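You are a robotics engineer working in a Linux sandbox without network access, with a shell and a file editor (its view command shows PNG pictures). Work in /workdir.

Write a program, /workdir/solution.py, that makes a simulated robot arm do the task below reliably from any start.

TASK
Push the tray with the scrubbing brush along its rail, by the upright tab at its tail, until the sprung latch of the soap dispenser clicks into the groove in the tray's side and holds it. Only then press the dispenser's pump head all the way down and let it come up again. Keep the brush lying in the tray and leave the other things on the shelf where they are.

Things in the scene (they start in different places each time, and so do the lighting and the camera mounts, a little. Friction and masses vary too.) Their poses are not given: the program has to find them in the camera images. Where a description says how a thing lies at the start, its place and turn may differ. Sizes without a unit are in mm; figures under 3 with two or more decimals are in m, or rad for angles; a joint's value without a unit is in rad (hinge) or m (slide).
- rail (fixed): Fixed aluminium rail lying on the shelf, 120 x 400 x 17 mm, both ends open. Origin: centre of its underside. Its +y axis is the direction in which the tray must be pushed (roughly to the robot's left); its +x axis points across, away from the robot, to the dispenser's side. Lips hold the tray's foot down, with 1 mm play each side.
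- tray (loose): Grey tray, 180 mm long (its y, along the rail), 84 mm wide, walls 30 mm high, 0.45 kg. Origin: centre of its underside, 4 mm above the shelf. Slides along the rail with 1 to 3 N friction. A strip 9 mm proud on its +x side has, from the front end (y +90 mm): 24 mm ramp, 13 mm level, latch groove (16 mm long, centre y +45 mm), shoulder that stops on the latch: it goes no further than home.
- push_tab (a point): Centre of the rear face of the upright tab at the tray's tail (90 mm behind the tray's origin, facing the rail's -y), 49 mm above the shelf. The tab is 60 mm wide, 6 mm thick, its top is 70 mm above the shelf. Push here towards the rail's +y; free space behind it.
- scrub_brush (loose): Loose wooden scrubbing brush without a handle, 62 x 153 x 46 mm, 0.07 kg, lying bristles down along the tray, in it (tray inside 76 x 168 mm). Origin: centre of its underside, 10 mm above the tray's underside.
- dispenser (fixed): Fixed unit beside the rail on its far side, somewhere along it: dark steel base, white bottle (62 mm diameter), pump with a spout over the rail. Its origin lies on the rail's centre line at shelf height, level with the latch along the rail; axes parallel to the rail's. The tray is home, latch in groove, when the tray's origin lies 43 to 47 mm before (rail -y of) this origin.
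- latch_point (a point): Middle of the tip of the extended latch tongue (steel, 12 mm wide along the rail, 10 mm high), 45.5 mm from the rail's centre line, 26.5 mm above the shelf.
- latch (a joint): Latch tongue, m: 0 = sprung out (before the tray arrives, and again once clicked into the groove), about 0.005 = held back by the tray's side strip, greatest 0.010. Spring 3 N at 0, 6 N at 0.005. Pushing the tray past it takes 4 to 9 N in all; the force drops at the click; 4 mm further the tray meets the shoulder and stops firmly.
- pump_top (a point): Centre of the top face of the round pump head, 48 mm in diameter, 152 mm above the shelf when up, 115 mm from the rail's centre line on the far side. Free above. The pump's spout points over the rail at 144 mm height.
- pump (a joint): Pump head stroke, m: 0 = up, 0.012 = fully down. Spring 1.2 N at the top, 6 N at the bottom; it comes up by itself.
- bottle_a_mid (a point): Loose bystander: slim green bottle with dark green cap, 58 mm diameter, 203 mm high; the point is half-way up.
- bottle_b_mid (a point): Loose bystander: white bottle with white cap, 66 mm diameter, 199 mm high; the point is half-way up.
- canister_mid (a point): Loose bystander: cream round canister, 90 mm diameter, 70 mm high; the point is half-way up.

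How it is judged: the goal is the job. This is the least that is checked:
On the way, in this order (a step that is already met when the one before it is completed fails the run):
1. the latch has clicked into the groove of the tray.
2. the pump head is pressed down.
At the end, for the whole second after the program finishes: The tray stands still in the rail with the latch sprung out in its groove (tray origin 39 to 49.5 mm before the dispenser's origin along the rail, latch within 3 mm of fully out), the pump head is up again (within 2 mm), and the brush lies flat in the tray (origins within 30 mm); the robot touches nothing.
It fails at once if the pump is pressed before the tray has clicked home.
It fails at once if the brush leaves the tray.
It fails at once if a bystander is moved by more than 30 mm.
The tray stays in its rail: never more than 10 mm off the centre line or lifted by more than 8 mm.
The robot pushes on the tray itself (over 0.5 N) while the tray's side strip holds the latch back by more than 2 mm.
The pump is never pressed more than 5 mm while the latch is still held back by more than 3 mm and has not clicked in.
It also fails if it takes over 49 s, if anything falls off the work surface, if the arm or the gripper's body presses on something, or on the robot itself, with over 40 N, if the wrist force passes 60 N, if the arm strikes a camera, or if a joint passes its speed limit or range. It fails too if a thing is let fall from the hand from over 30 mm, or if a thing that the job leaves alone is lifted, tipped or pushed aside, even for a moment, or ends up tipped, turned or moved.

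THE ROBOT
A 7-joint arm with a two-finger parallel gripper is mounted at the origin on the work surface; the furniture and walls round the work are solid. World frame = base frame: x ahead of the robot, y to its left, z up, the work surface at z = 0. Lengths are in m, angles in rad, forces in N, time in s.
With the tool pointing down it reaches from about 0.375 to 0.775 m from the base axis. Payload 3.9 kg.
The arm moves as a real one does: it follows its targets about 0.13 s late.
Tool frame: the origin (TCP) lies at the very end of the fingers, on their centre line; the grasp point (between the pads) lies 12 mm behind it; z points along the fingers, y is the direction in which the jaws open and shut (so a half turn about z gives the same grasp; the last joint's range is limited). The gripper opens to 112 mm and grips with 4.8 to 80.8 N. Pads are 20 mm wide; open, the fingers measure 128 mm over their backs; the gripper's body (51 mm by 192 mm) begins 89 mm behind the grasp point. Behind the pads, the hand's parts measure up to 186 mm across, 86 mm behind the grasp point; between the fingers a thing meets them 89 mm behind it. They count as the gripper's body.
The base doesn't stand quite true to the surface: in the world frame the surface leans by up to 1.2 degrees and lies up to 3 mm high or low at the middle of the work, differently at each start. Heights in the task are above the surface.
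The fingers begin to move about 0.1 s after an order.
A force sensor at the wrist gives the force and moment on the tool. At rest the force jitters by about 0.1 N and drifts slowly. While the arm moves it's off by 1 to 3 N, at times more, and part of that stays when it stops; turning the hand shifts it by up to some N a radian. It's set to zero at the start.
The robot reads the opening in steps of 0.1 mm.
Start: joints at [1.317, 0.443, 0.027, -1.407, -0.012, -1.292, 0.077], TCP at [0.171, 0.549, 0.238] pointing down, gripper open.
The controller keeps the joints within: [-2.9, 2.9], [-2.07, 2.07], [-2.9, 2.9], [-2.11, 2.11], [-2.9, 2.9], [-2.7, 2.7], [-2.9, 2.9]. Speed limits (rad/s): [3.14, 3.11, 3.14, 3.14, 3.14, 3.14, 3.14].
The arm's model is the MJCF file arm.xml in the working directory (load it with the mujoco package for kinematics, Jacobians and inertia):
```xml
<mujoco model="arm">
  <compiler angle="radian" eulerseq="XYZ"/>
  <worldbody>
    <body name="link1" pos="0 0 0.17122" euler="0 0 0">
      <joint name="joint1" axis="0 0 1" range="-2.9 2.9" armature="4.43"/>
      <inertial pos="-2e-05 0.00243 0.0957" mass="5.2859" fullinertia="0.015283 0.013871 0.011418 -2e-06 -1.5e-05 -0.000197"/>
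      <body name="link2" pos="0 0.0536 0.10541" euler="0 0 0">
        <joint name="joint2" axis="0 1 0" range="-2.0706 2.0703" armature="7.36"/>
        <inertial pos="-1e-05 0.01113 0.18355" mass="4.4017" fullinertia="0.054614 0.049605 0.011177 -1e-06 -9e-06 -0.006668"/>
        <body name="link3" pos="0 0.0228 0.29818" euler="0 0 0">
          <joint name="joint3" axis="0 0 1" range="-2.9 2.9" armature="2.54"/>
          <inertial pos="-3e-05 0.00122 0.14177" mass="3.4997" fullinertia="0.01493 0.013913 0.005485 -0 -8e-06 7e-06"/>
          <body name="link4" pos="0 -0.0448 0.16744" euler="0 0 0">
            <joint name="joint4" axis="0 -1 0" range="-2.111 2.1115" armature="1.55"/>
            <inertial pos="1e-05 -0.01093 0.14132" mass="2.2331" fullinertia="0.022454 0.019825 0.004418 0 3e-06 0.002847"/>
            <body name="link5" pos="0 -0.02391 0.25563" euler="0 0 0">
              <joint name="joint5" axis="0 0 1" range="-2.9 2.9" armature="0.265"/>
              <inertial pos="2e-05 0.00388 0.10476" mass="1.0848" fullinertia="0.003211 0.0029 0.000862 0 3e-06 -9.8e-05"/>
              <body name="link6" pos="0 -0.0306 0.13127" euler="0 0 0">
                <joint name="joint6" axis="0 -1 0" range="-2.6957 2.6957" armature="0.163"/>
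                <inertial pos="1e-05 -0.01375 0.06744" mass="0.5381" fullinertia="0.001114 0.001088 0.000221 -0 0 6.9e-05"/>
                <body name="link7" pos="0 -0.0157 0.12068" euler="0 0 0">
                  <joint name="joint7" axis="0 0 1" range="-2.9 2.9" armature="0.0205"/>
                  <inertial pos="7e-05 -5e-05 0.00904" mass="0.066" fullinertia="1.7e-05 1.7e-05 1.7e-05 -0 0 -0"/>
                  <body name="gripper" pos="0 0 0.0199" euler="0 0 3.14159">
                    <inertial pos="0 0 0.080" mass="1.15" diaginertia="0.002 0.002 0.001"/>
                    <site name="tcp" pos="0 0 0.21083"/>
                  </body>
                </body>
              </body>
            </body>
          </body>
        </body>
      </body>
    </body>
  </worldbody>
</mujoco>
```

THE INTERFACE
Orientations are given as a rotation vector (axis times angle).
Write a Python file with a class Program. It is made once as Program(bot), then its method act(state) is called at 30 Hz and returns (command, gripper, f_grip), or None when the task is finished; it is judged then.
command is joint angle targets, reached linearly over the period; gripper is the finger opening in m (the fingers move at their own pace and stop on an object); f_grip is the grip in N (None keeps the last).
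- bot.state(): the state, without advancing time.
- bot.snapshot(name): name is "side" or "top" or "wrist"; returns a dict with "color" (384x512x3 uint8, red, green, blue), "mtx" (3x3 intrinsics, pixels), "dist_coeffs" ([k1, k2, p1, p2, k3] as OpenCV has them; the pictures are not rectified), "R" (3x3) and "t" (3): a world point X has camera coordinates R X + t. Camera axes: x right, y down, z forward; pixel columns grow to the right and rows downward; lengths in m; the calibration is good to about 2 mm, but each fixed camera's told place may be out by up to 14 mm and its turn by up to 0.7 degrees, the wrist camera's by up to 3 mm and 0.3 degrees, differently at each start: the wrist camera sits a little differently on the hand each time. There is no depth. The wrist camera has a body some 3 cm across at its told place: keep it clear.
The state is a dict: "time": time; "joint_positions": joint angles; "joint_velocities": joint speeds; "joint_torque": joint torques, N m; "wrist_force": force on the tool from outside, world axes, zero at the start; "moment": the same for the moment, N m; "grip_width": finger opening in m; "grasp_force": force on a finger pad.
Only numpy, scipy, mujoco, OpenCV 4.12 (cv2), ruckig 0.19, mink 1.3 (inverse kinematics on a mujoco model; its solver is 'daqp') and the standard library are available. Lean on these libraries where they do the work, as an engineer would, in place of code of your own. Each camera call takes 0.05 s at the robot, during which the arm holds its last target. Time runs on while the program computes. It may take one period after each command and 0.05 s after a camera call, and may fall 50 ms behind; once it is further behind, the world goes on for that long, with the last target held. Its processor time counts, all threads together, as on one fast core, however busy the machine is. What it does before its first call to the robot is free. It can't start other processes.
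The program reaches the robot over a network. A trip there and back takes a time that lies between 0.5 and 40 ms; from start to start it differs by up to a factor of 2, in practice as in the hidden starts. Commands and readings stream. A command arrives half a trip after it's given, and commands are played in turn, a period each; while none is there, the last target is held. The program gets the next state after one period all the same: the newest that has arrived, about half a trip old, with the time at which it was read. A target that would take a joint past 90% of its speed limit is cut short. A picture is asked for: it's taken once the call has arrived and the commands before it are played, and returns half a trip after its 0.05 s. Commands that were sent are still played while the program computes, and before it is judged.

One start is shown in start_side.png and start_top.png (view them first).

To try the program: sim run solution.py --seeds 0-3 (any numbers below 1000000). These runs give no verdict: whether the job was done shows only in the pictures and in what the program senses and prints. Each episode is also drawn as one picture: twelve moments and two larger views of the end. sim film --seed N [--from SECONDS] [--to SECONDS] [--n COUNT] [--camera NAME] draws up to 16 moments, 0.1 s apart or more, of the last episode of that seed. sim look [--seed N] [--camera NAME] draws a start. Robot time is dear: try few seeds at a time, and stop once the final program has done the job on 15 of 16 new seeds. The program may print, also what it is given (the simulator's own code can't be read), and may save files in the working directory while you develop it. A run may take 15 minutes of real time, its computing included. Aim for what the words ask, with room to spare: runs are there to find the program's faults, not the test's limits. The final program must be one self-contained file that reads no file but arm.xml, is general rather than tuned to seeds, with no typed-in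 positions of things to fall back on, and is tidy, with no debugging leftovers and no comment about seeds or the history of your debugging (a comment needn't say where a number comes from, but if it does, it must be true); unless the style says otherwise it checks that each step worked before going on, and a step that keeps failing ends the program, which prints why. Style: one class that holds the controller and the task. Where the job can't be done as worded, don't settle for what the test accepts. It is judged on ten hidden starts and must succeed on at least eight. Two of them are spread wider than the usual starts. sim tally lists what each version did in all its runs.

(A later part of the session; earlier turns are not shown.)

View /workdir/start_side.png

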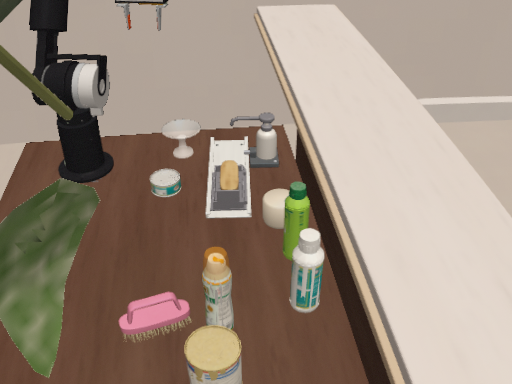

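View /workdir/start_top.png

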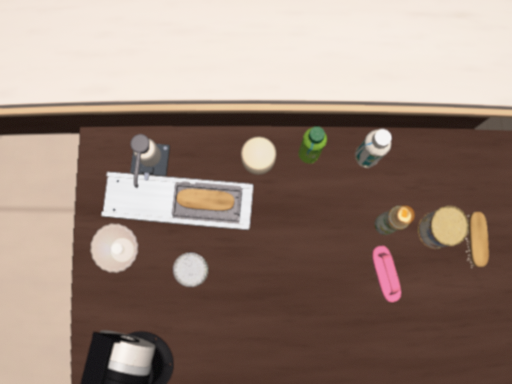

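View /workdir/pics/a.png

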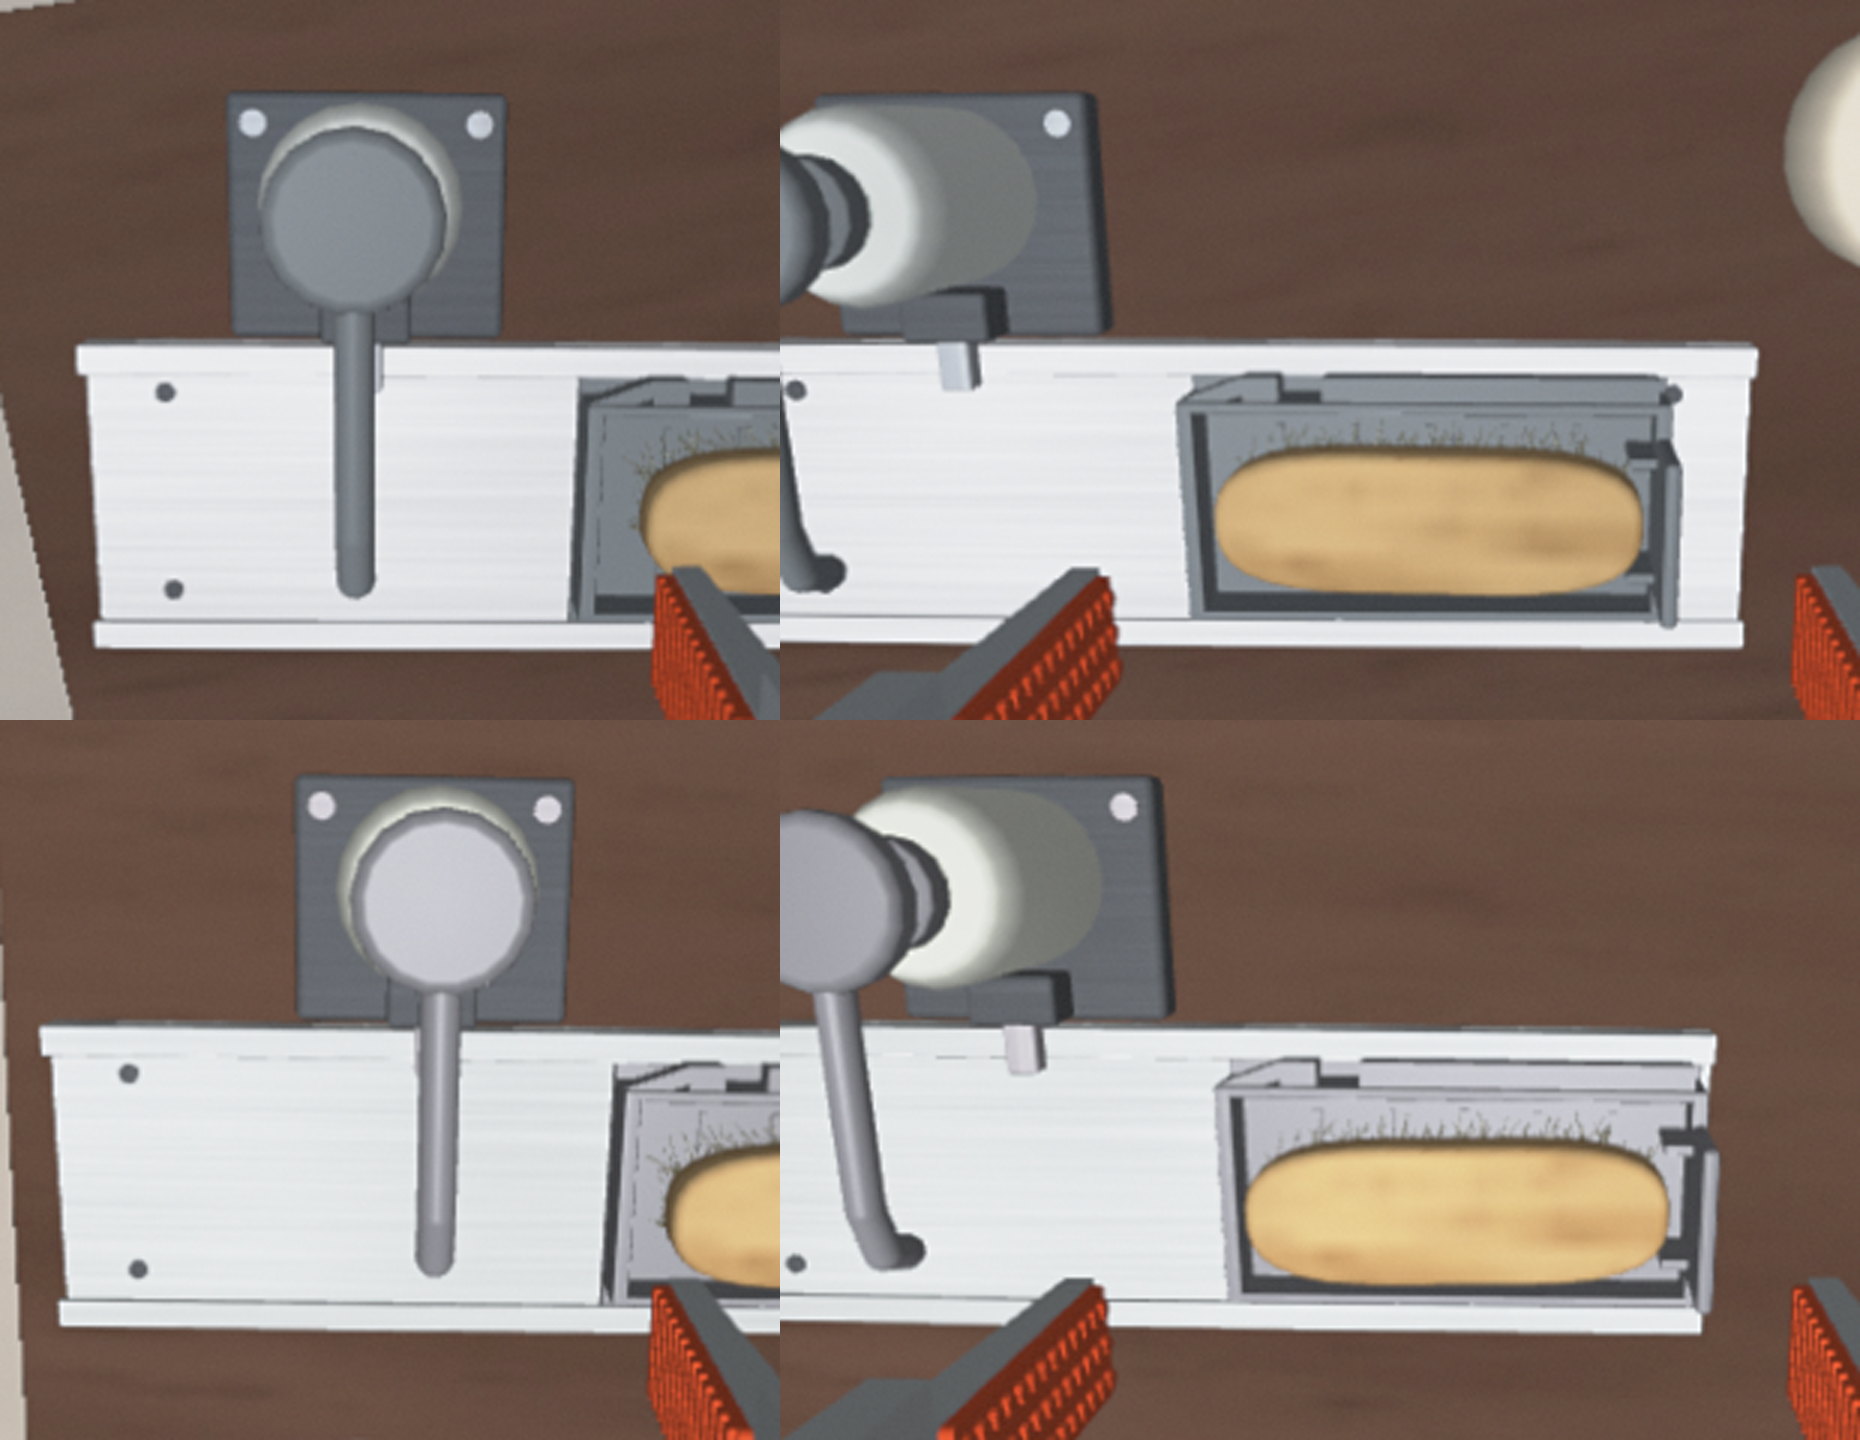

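```bash
cd /workdir; rm pics/look_*; for s in $(seq 100 147); do sim look --seed $s --camera top; done | awk '{print $2}' > data/looks.txt; python - <<'E'
import cv2,numpy as np
fs=open('/workdir/data/looks.txt').read().split()
ims=[]
for i,f in enumerate(fs):
    a=cv2.imread(f)[95:295,60:420].copy(); cv2.putText(a,str(100+i),(300,190),0,0.6,(0,255,255),1); ims.append(a)
cv2.imwrite('/workdir/pics/a.png',np.vstack([np.hstack(ims[i:i+6]) for i in range(0,48,6)]))
E
```

View /workdir/pics/a.png

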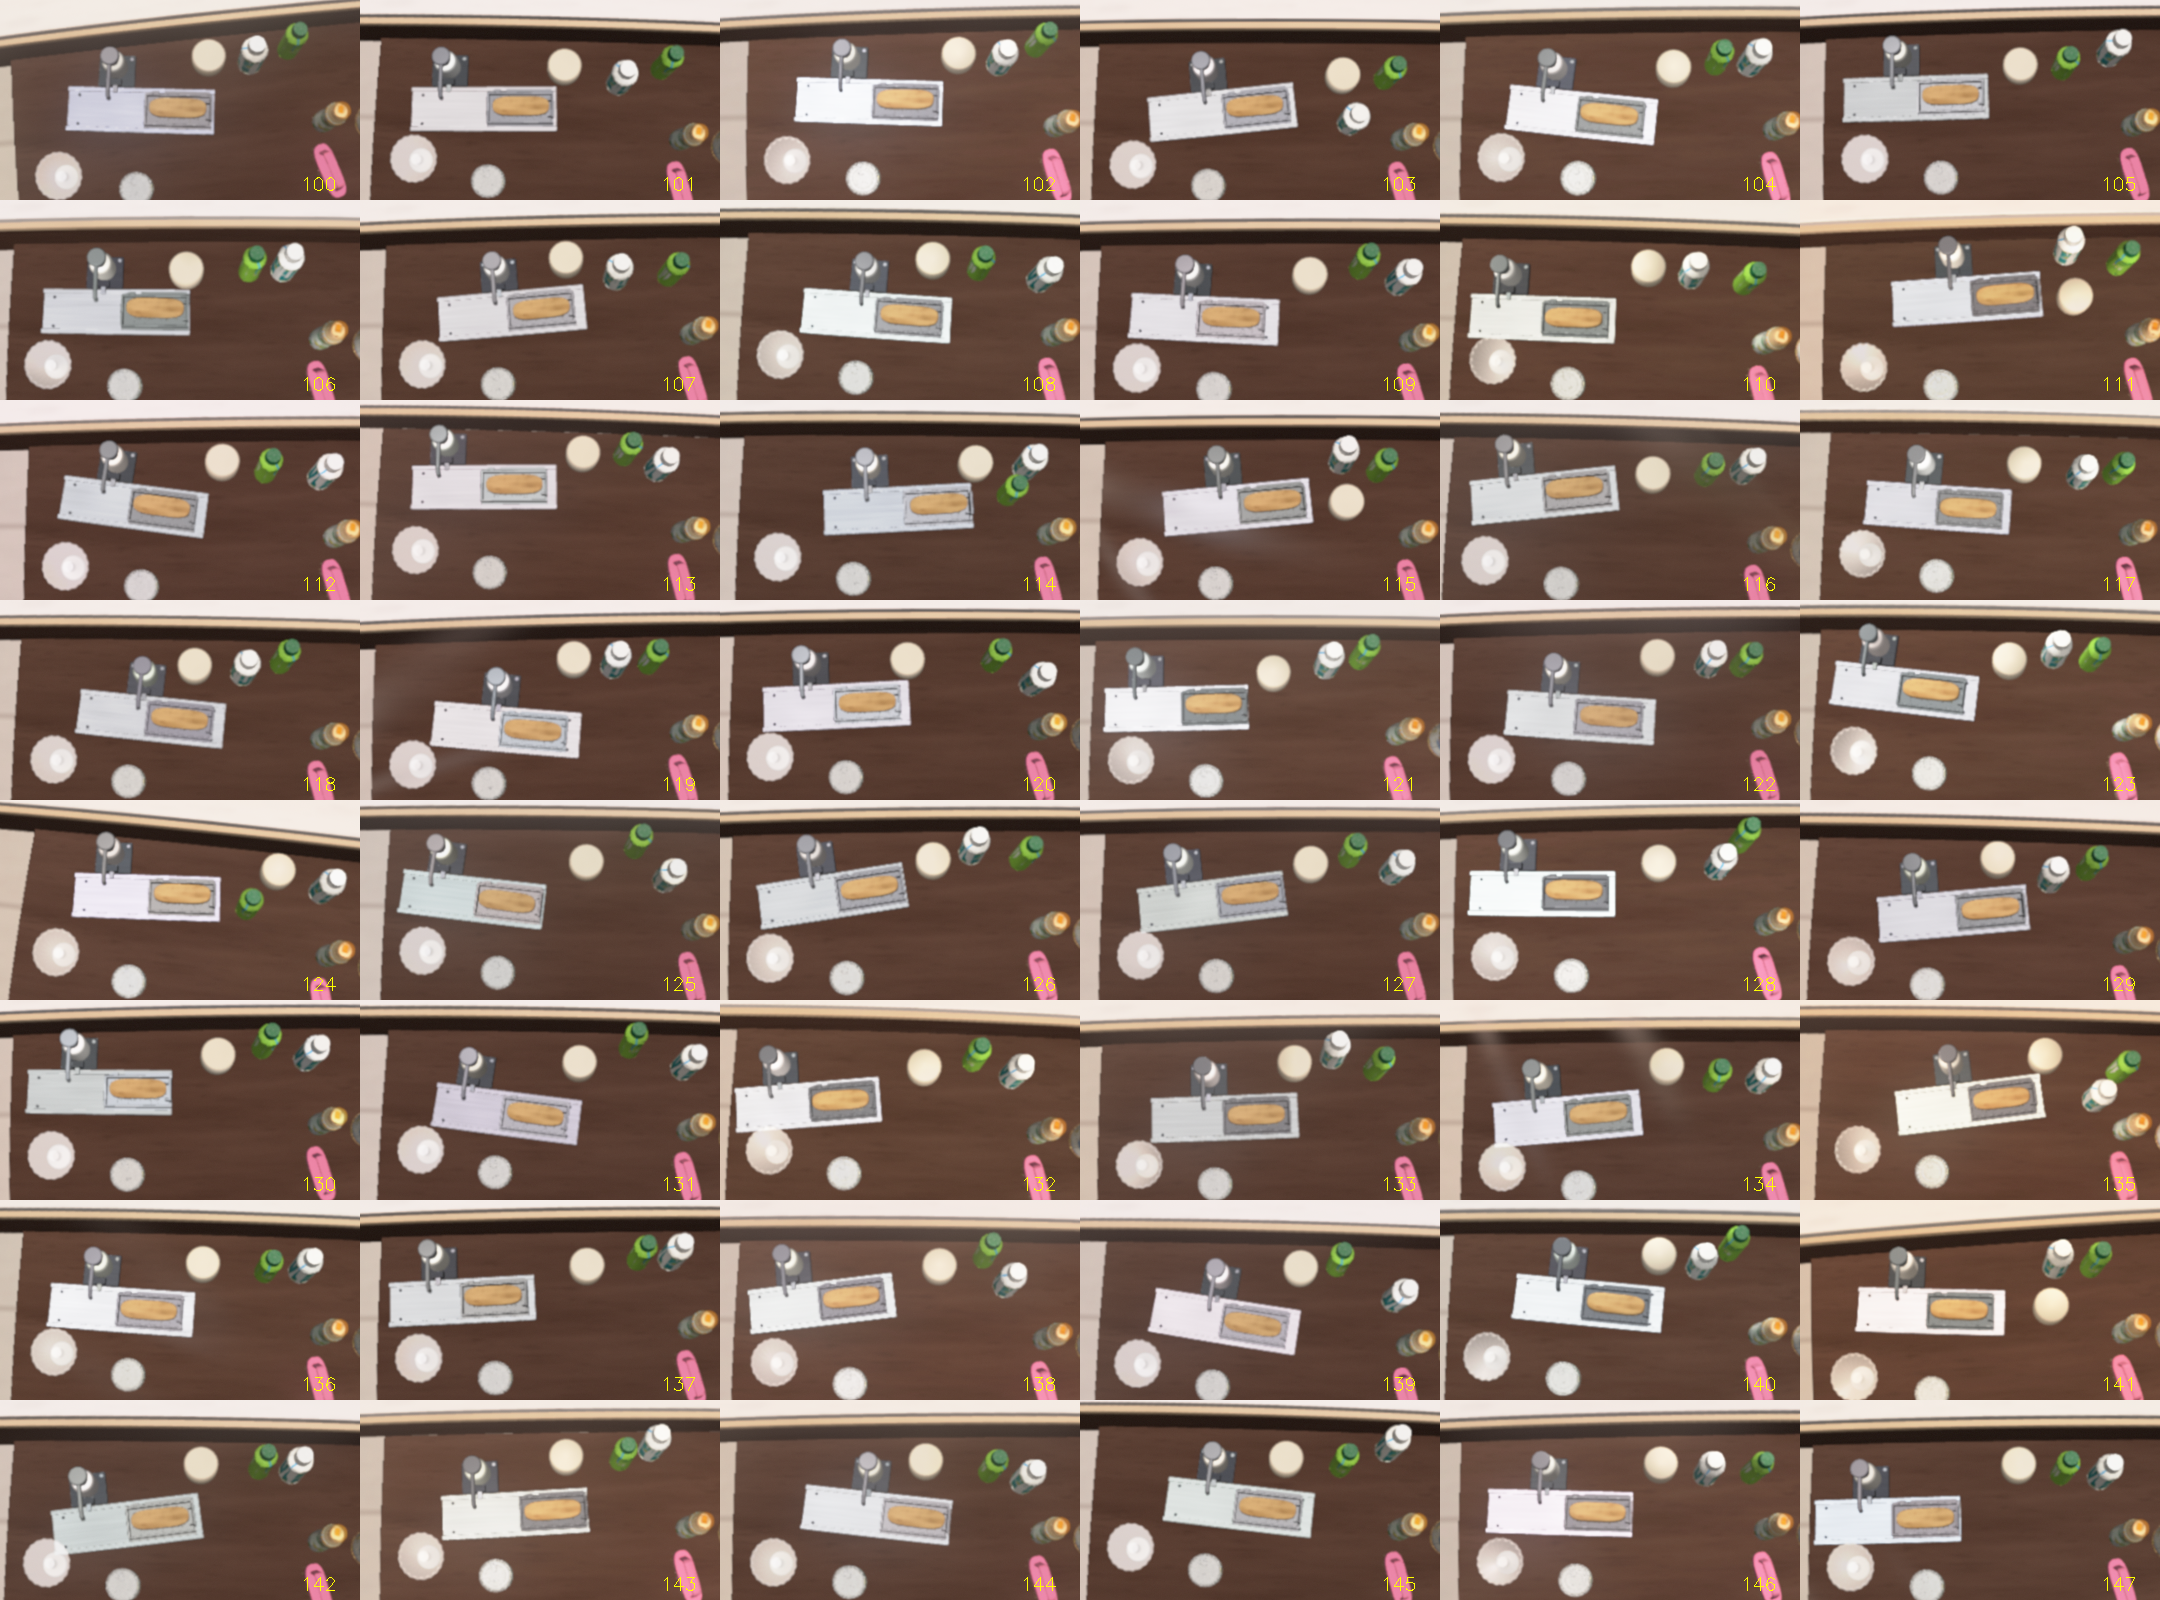

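```bash
cd /workdir; cat > solution.py <<'E'
"""Push the brush tray home into the dispenser's latch, then press the pump once.

The top camera finds the rail roughly; the wrist camera then measures rail, pump and tray.
The push and the press are made with shut fingers and are ended by the wrist force.
"""
import itertools

import cv2
import mink
import mujoco
import numpy as np
from ruckig import InputParameter, Ruckig, Trajectory
from scipy.optimize import least_squares
from scipy.spatial.transform import Rotation

DT = 1 / 30
TIME_LIMIT = 49.0
X, Y, Z = np.eye(3)

# Things, in the rail's frame (x across, y along, z above the shelf).
RAIL_HALF_WIDTH, RAIL_HALF_LENGTH, RAIL_HEIGHT, RAIL_FLOOR = 0.060, 0.200, 0.017, 0.004
TRAY_HALF_LENGTH, TRAY_RIM = 0.090, 0.034
TAB_TOP, TAB_THICKNESS = 0.070, 0.006
BRUSH_TOP = 0.055
TRAY_AT_STOP = -0.043               # tray origin from the dispenser's, shoulder on the latch
PUMP_X, PUMP_TOP, PUMP_RADIUS, PUMP_STROKE = 0.115, 0.152, 0.024, 0.012
SPOUT_HEIGHT, SPOUT_RADIUS = 0.144, 0.005

# The hand.
OPEN, SHUT, GRIP_FORCE = 0.112, 0.0, 40.0
FINGER_HALF_WIDTH = 0.010
BODY_HALF_THICKNESS, BODY_HALF_LENGTH, BODY_START = 0.026, 0.096, 0.098
WRIST_CLEAR_ROWS = 320              # the gripper's body fills the wrist picture below this row

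TRAVEL_HEIGHT = 0.28                # fingertips well above the tallest bottle
PUSH_HEIGHT = 0.043                 # fingertips just below the tab's push point
TAB_GAP = 0.008                     # between fingers and tab on the way down
TRAY_STOP_FORCE, PUMP_STOP_FORCE = 15.0, 11.0


class StepFailed(Exception):
    """A step did not work and the task cannot go on."""


class Program:
    """Controller and task. The task is a generator that yields one joint target a period.

    A pose is (x, y, z, yaw, pitch, roll) of the TCP in the world; with all three angles zero
    the tool points down and its x axis, the wrist camera's side, points ahead.
    """

    def __init__(self, bot):
        model = mujoco.MjModel.from_xml_path("arm.xml")
        self.commanded = mink.Configuration(model)
        self.measured = mink.Configuration(model)
        self.tool_task = mink.FrameTask("tcp", "site", position_cost=1.0, orientation_cost=0.5)
        self.limits = [mink.ConfigurationLimit(model, min_distance_from_limits=0.02)]

        self.bot = bot
        self.state = bot.state()
        self.commanded.update(np.array(self.state["joint_positions"]))
        start = self.commanded.get_transform_frame_to_world("tcp", "site")
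        upright = Rotation.from_matrix(start.rotation().as_matrix()) * Rotation.from_rotvec(np.pi * X)
        self.pose = np.r_[start.translation(), upright.as_euler("ZYX")]
        self.opening = OPEN
        self.force_zero = np.zeros(3)
        self.rail = None            # x, y, z, yaw, slope along the rail
        self.pump = None            # pump top, in the rail's frame
        self.tray_y = None          # tray origin along the rail
        self.steps = self.task()

    def act(self, state):
        self.state = state
        try:
            target = next(self.steps, None)
        except StepFailed as failure:
            print(f"Stopped at {state['time']:.1f} s: {failure}")
            return None
        return None if target is None else (target, self.opening, GRIP_FORCE)

    # ---------------------------------------------------------------- the task

    def task(self):
        top = self.bot.snapshot("top")
        rough = self.rail = self.find_rail(top)
        yield from self.survey()
        #TASK

    def survey(self):
        """Measure rail, pump and tray in three wrist pictures taken along the rail."""
        yield from self.move(np.r_[self.pose[:2], TRAVEL_HEIGHT, self.pose[3:]])
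        views = []
        for y in (0.13, 0.0, -0.16):
            views.append((yield from self.look(y)))
        self.rail = self.fit_rail(views)
        self.pump = self.find_pump(views)
        self.tray_y = self.find_tray(views)

    def look(self, y):
        """Take a wrist picture from above the rail, level with y."""
        yield from self.move(self.tool_pose([0.05, y, TRAVEL_HEIGHT]))
        yield from self.wait(0.35)
        return self.bot.snapshot("wrist")

    # ---------------------------------------------------------------- motion

    def tool_pose(self, point, turn=0.0, pitch=0.0, roll=0.0):
        """World pose with the TCP at a point of the rail's frame, turned from the rail's yaw."""
        return np.r_[self.to_world(point), self.rail[3] + turn, pitch, roll]

    @staticmethod
    def tool_rotation(angles):
        return Rotation.from_euler("ZYX", angles) * Rotation.from_rotvec(np.pi * X)

    def command(self, pose):
        """Joint target for a pose close to the last one."""
        rotation = mink.SO3.from_matrix(self.tool_rotation(pose[3:]).as_matrix())
        self.tool_task.set_target(mink.SE3.from_rotation_and_translation(rotation, pose[:3]))
        for _ in range(3):
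            step = mink.solve_ik(self.commanded, [self.tool_task], 1.0, "daqp", 1e-6, limits=self.limits)
            self.commanded.integrate_inplace(step, 1.0)
        if np.linalg.norm(self.tool_task.compute_error(self.commanded)[:3]) > 0.003:
            raise StepFailed(f"the arm cannot reach {np.round(pose[:3], 3)}")
        self.pose = pose
        return self.commanded.q.copy()

    def move(self, goal, speed=0.45, until=None):
        """Move in a straight line; returns True if until() ended the move early."""
        start, change = self.pose, goal - self.pose
        length = max(np.linalg.norm(change[:3]), 0.3 * np.linalg.norm(change[3:]), 1e-6)
        path = InputParameter(1)
        path.target_position = [length]
        path.max_velocity, path.max_acceleration, path.max_jerk = [speed], [min(1.0, 6 * speed)], [6.0]
        profile = Trajectory(1)
        Ruckig(1).calculate(path, profile)
        for t in np.arange(DT, profile.duration + DT, DT):
            if until is not None and until():
                return True
            done = profile.at_time(min(t, profile.duration))[0][0] / length
            yield self.command(start + done * change)
        return False

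    def wait(self, seconds):
        for _ in range(round(seconds / DT)):
            yield self.commanded.q.copy()

    # ---------------------------------------------------------------- geometry

    def rail_axes(self, rail=None):
        rail = self.rail if rail is None else rail
        return Rotation.from_euler("ZX", rail[3:]).as_matrix()

    def to_world(self, points, rail=None):
        rail = self.rail if rail is None else rail
        return np.asarray(points) @ self.rail_axes(rail).T + rail[:3]

    def to_rail(self, points):
        return (np.asarray(points) - self.rail[:3]) @ self.rail_axes()

    def camera_position(self, view):
        return self.to_rail(-np.asarray(view["R"]).T @ view["t"])

    @staticmethod
    def project(view, points):
        """Pixels of world points (any leading shape); NaN far outside the field of view."""
        local = points @ np.asarray(view["R"]).T + view["t"]
        flat = local[..., :2] / local[..., 2:]
        r2 = np.sum(flat ** 2, axis=-1, keepdims=True)
        k1, k2, _, _, k3 = view["dist_coeffs"]
        mtx = np.asarray(view["mtx"])
        pixels = flat * (1 + r2 * (k1 + r2 * (k2 + r2 * k3))) * np.diag(mtx)[:2] + mtx[:2, 2]
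        return np.where(r2 < 1.0, pixels, np.nan)

    @staticmethod
    def sample(image, pixels):
        """Interpolate a float image at a 2-D array of pixels; NaN outside the picture."""
        pixels = np.nan_to_num(pixels, nan=-9.0).astype(np.float32)
        return cv2.remap(image, pixels, None, cv2.INTER_LINEAR, borderValue=(np.nan,) * 4)

    @staticmethod
    def whiteness(view):
        """Log of the weakest colour channel: edge contrast then hardly depends on the light."""
        return np.log(view["color"].min(axis=2).astype(np.float32) + 20)

    @staticmethod
    def edge(start, end, normal, count):
        """Points along a straight edge, each row (point, outward normal)."""
        return np.c_[np.linspace(start, end, count), np.tile(normal, (count, 1))]

    # ---------------------------------------------------------------- vision

    def find_rail(self, top):
        """Rough rail pose: the bright rectangle of the rail's size in the top picture."""
        cell = 0.003
        image = self.whiteness(top)
        grid = np.stack(np.meshgrid(np.arange(0.1, 0.9, cell), np.arange(-0.7, 0.7, cell), [RAIL_HEIGHT],
                                    indexing="ij"), axis=-1)[:, :, 0]
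        wide, long = round(RAIL_HALF_WIDTH / cell), round(RAIL_HALF_LENGTH / cell)
        best_score, best = 0.0, None
        for yaw in np.radians(np.arange(-30, 31, 2)):
            points = grid @ Rotation.from_rotvec(yaw * Z).as_matrix().T
            plan = self.sample(image, self.project(top, points))
            across, along = (np.clip(np.nan_to_num(g), -0.35, 0.35) for g in np.gradient(plan))
            across, along = cv2.blur(across, (2 * long - 1, 1)), cv2.blur(along, (1, 2 * wide - 1))
            sides = np.stack([np.roll(across, wide, 0), -np.roll(across, -wide, 0),
                              np.roll(along, long, 1), -np.roll(along, -long, 1)])
            score = sides.mean(axis=0) + np.sort(sides, axis=0)[1]
            peak = np.unravel_index(score.argmax(), score.shape)
            if score[peak] > best_score:
                best_score, best = score[peak], np.r_[points[peak][:2], 0.0, yaw, 0.0]
        self.dbg = best_score
        if best_score < 0.3:
            raise StepFailed("the rail was not found in the top picture")
        return best

    def fit_rail(self, views):
        """Fit the rail's pose to its outline in the wrist pictures."""
        w, n = RAIL_HALF_WIDTH, RAIL_HALF_LENGTH
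        outline = np.vstack(
            [self.edge([s * w, -0.19, RAIL_HEIGHT], [s * w, 0.19, RAIL_HEIGHT], s * X, 40) for s in (-1, 1)]
            + [self.edge([-0.04, s * n, RAIL_FLOOR], [0.04, s * n, RAIL_FLOOR], s * Y, 15) for s in (-1, 1)])
        images = [cv2.GaussianBlur(self.whiteness(v), (0, 0), 0.8)[:WRIST_CLEAR_ROWS] for v in views]
        rail = self.rail
        for reach in (35, 8, 4):
            matches = [self.match_edges(v, image, outline, rail, reach) for v, image in zip(views, images)]

            def misfit(trial):
                errors = [np.sum((self.project(v, self.to_world(points, trial)) - found) * normal, axis=1)
                          for v, (points, found, normal) in zip(views, matches)]
                return np.concatenate(errors + [[trial[2] / 0.01, trial[4] / 0.02]])

            fit = least_squares(misfit, rail, loss="soft_l1" if reach > 10 else "cauchy", x_scale=0.01)
            rail = fit.x
        self.dbg = np.sum(np.abs(fit.fun) < 1.5), len(fit.fun)
        if np.sum(np.abs(fit.fun) < 1.5) < 100 or abs(rail[2]) > 0.02:
            raise StepFailed("the rail's outline does not fit the wrist pictures")
        return rail

    def match_edges(self, view, image, outline, rail, reach):
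        """For each outline point, the sharpest bright-to-dark step within reach pixels."""
        points = outline[:, :3]
        pixels = self.project(view, self.to_world(points, rail))
        normal = self.project(view, self.to_world(points + 0.001 * outline[:, 3:], rail)) - pixels
        normal /= np.linalg.norm(normal, axis=1, keepdims=True)
        shifts = np.arange(-reach, reach + 0.1, 0.25)
        profile = np.exp(self.sample(image, pixels[:, None] + shifts[:, None] * normal[:, None]))
        drop = np.nan_to_num(profile[:, :-8] - profile[:, 8:])
        found = pixels + shifts[4 + drop.argmax(axis=1), None] * normal
        good = drop.max(axis=1) > 0.25 * np.nan_to_num(profile, nan=1.0).max(axis=1)
        return points[good], found[good], normal[good]

    def edge_contrast(self, view, outline, offsets):
        """Mean contrast across an outline (in the rail's frame) for each offset of it."""
        image = np.log(view["color"][:WRIST_CLEAR_ROWS].astype(np.float32) + 20)
        points, step = outline[:, :3] + offsets[:, None], 0.0012 * outline[:, 3:]
        inner, outer = (self.sample(image, self.project(view, self.to_world(points + s * step))) for s in (-1, 1))
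        return np.sqrt(np.nan_to_num(np.abs(outer - inner).mean(axis=2))).mean(axis=1)

    def find_pump(self, views):
        """Slide the outline of the pump's head and spout along the rail to where it fits."""
        angles = np.linspace(-2.7, 2.7, 36)
        radial = np.c_[np.cos(angles), np.sin(angles), 0 * angles]
        outline = np.vstack(
            [np.c_[[PUMP_X, 0, PUMP_TOP - 0.004] + PUMP_RADIUS * radial, radial]]
            + [self.edge([0.03, s * SPOUT_RADIUS, SPOUT_HEIGHT], [0.08, s * SPOUT_RADIUS, SPOUT_HEIGHT], s * Y, 10)
               for s in (-1, 1)])
        offsets = np.array(list(itertools.product(np.arange(-0.006, 0.0061, 0.002),
                                                  np.arange(-0.1, RAIL_HALF_LENGTH, 0.001), [0.0])))
        score = np.sort([self.edge_contrast(v, outline, offsets) for v in views], axis=0)[-2:].mean(axis=0)
        self.dbg = offsets, score
        if score.max() < 0.3:
            raise StepFailed("the pump was not found")
        return offsets[score.argmax()] + [PUMP_X, 0, PUMP_TOP]

    def find_brush(self, views):
        """Place of the wooden brush along the rail, from the picture that shows most of it."""
        grid = np.stack(np.meshgrid(np.arange(-0.035, 0.035, 0.002), np.arange(-0.25, 0.25, 0.002), [BRUSH_TOP],
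                                    indexing="ij"), axis=-1)[:, :, 0]
        best = np.zeros(0)
        for view in views:
            hsv = cv2.cvtColor(view["color"][:WRIST_CLEAR_ROWS], cv2.COLOR_RGB2HSV)
            wood = cv2.inRange(hsv, (12, 65, 110), (30, 200, 255)).astype(np.float32)
            seen = grid[self.sample(wood, self.project(view, self.to_world(grid))) > 127][:, 1]
            best = max(best, seen, key=len)
        self.dbg2 = len(best)
        if len(best) < 600:
            raise StepFailed("the brush was not seen on the rail")
        return np.median(best)

    def find_tray(self, views):
        """Tray origin along the rail: slide the outline of its nose and tab about the brush."""
        places = self.find_brush(views) + np.arange(-0.02, 0.02, 0.0005)
        n = TRAY_HALF_LENGTH
        tab = np.vstack([self.edge([-0.025, y, TAB_TOP], [0.025, y, TAB_TOP], Y, 10)
                         for y in (-n, TAB_THICKNESS - n)])
        score = 0.0
        for view in views:
            nose_seen = self.camera_position(view)[1] > places.mean() + n
            heights = (TRAY_RIM, RAIL_FLOOR) if nose_seen else (TRAY_RIM,)
            outline = np.vstack([tab] + [self.edge([-0.035, n, z], [0.035, n, z], Y, 14) for z in heights])
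            score = score + self.edge_contrast(view, outline, np.outer(places, Y)) / len(views)
        self.dbg = places, score
        if score.max() < 0.2:
            raise StepFailed("the tray was not found")
        return places[score.argmax()]
E
cat > dev/off.py <<'E'
import sys,pickle,glob,time;sys.path.insert(0,'.')
from solution import *
np.set_printoptions(precision=4,suppress=True)
class B:
    def state(s): return {'joint_positions':[1.317, 0.443, 0.027, -1.407, -0.012, -1.292, 0.077]}
rows=[]
for f in sorted(glob.glob(sys.argv[1])):
    d=pickle.load(open(f,'rb')); p=Program(B()); V=d['wrist'][:3]
    t=time.process_time()
    p.rail=p.find_rail(d['top']); print(f,p.rail,p.dbg)
    p.rail=p.fit_rail(V); print('  rail',p.rail,p.dbg)
    p.pump=p.find_pump(V); o,s=p.dbg; print('  pump',p.pump,s.max(),s[abs(o[:,1]-p.pump[1])>0.015].max())
    ty=p.find_tray(V); o,s=p.dbg; print('  tray',ty,o.mean(),p.dbg2,s.max(),s[abs(o-ty)>0.003].max(),'each',[round(p.find_tray([v]+[v]),4) for v in V[1:]],time.process_time()-t)
    ims=[]
    for v in V:
        im=cv2.resize(v['color'],None,fx=2,fy=2,interpolation=cv2.INTER_CUBIC)
        a=np.linspace(0,6.28,20)
        P=[p.pump+[0.024*np.cos(x),0.024*np.sin(x),-0.004] for x in a]+[[x,ty+y,z] for x in np.linspace(-.03,.03,5) for y,z in((-.09,.07),(.09,.034),(.09,.004))]+[[x,y,.017] for x in(-.06,.06) for y in np.linspace(-.2,.2,15)]+[[0,y,.004] for y in (-.2,.2)]
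        for u in p.project(v,p.to_world(P)):
            if np.isfinite(u).all(): cv2.circle(im,tuple(np.round(u*2+.5).astype(int)),1,(255,0,0),-1)
        ims.append(im[:560])
    rows.append(np.hstack(ims[:2] if 'p1' in f else ims))
cv2.imwrite('pics/a.png',np.vstack(rows[:4])[...,::-1])
E
python dev/off.py 'data/p1_*'
```

View /workdir/pics/a.png

```text
data/p1_4370_487.pkl [ 0.438  -0.0485  0.      0.1396  0.    ] 0.6001694
  rail [ 0.4457 -0.0605  0.0023  0.1334  0.0027] (np.int64(216), 223)
  pump [0.115 0.054 0.152] 0.48460552 0.24774274
  tray -0.10849999999999986 -0.10624999999999984 1836 0.41454822 0.35494477 each [np.float64(-0.109), np.float64(-0.114)] 0.687079786
data/p1_4450_242.pkl [ 0.443  -0.0239  0.     -0.1396  0.    ] 0.600119
  rail [ 0.4348 -0.0218  0.0097 -0.1354 -0.0095] (np.int64(173), 238)
  pump [0.117 0.087 0.152] 0.36593917 0.20312393
  tray -0.07849999999999983 -0.08224999999999984 1748 0.44792593 0.33688536 each [np.float64(-0.0795), np.float64(-0.0825)] 0.7230039289999999
data/p1_4513_303.pkl [ 0.4493 -0.0303  0.      0.0349  0.    ] 0.6437267
  rail [ 0.4503 -0.0091 -0.0058  0.0374 -0.0382] (np.int64(172), 214)
  pump [0.115 0.042 0.152] 0.422602 0.23432073
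  tray -0.11249999999999986 -0.11324999999999985 1790 0.47798875 0.45859015 each [np.float64(-0.115), np.float64(-0.111)] 0.7403848380000002
data/p1_4776_288.pkl [ 0.4786 -0.0289  0.     -0.1396  0.    ] 0.5700515
  rail [ 0.4645 -0.0299  0.0067 -0.1124 -0.0218] (np.int64(156), 228)
  pump [0.115 0.072 0.152] 0.45287985 0.23428436
  tray -0.08949999999999984 -0.09024999999999984 1701 0.382824 0.34738746 each [np.float64(-0.1005), np.float64(-0.092)] 0.7425588169999999
```

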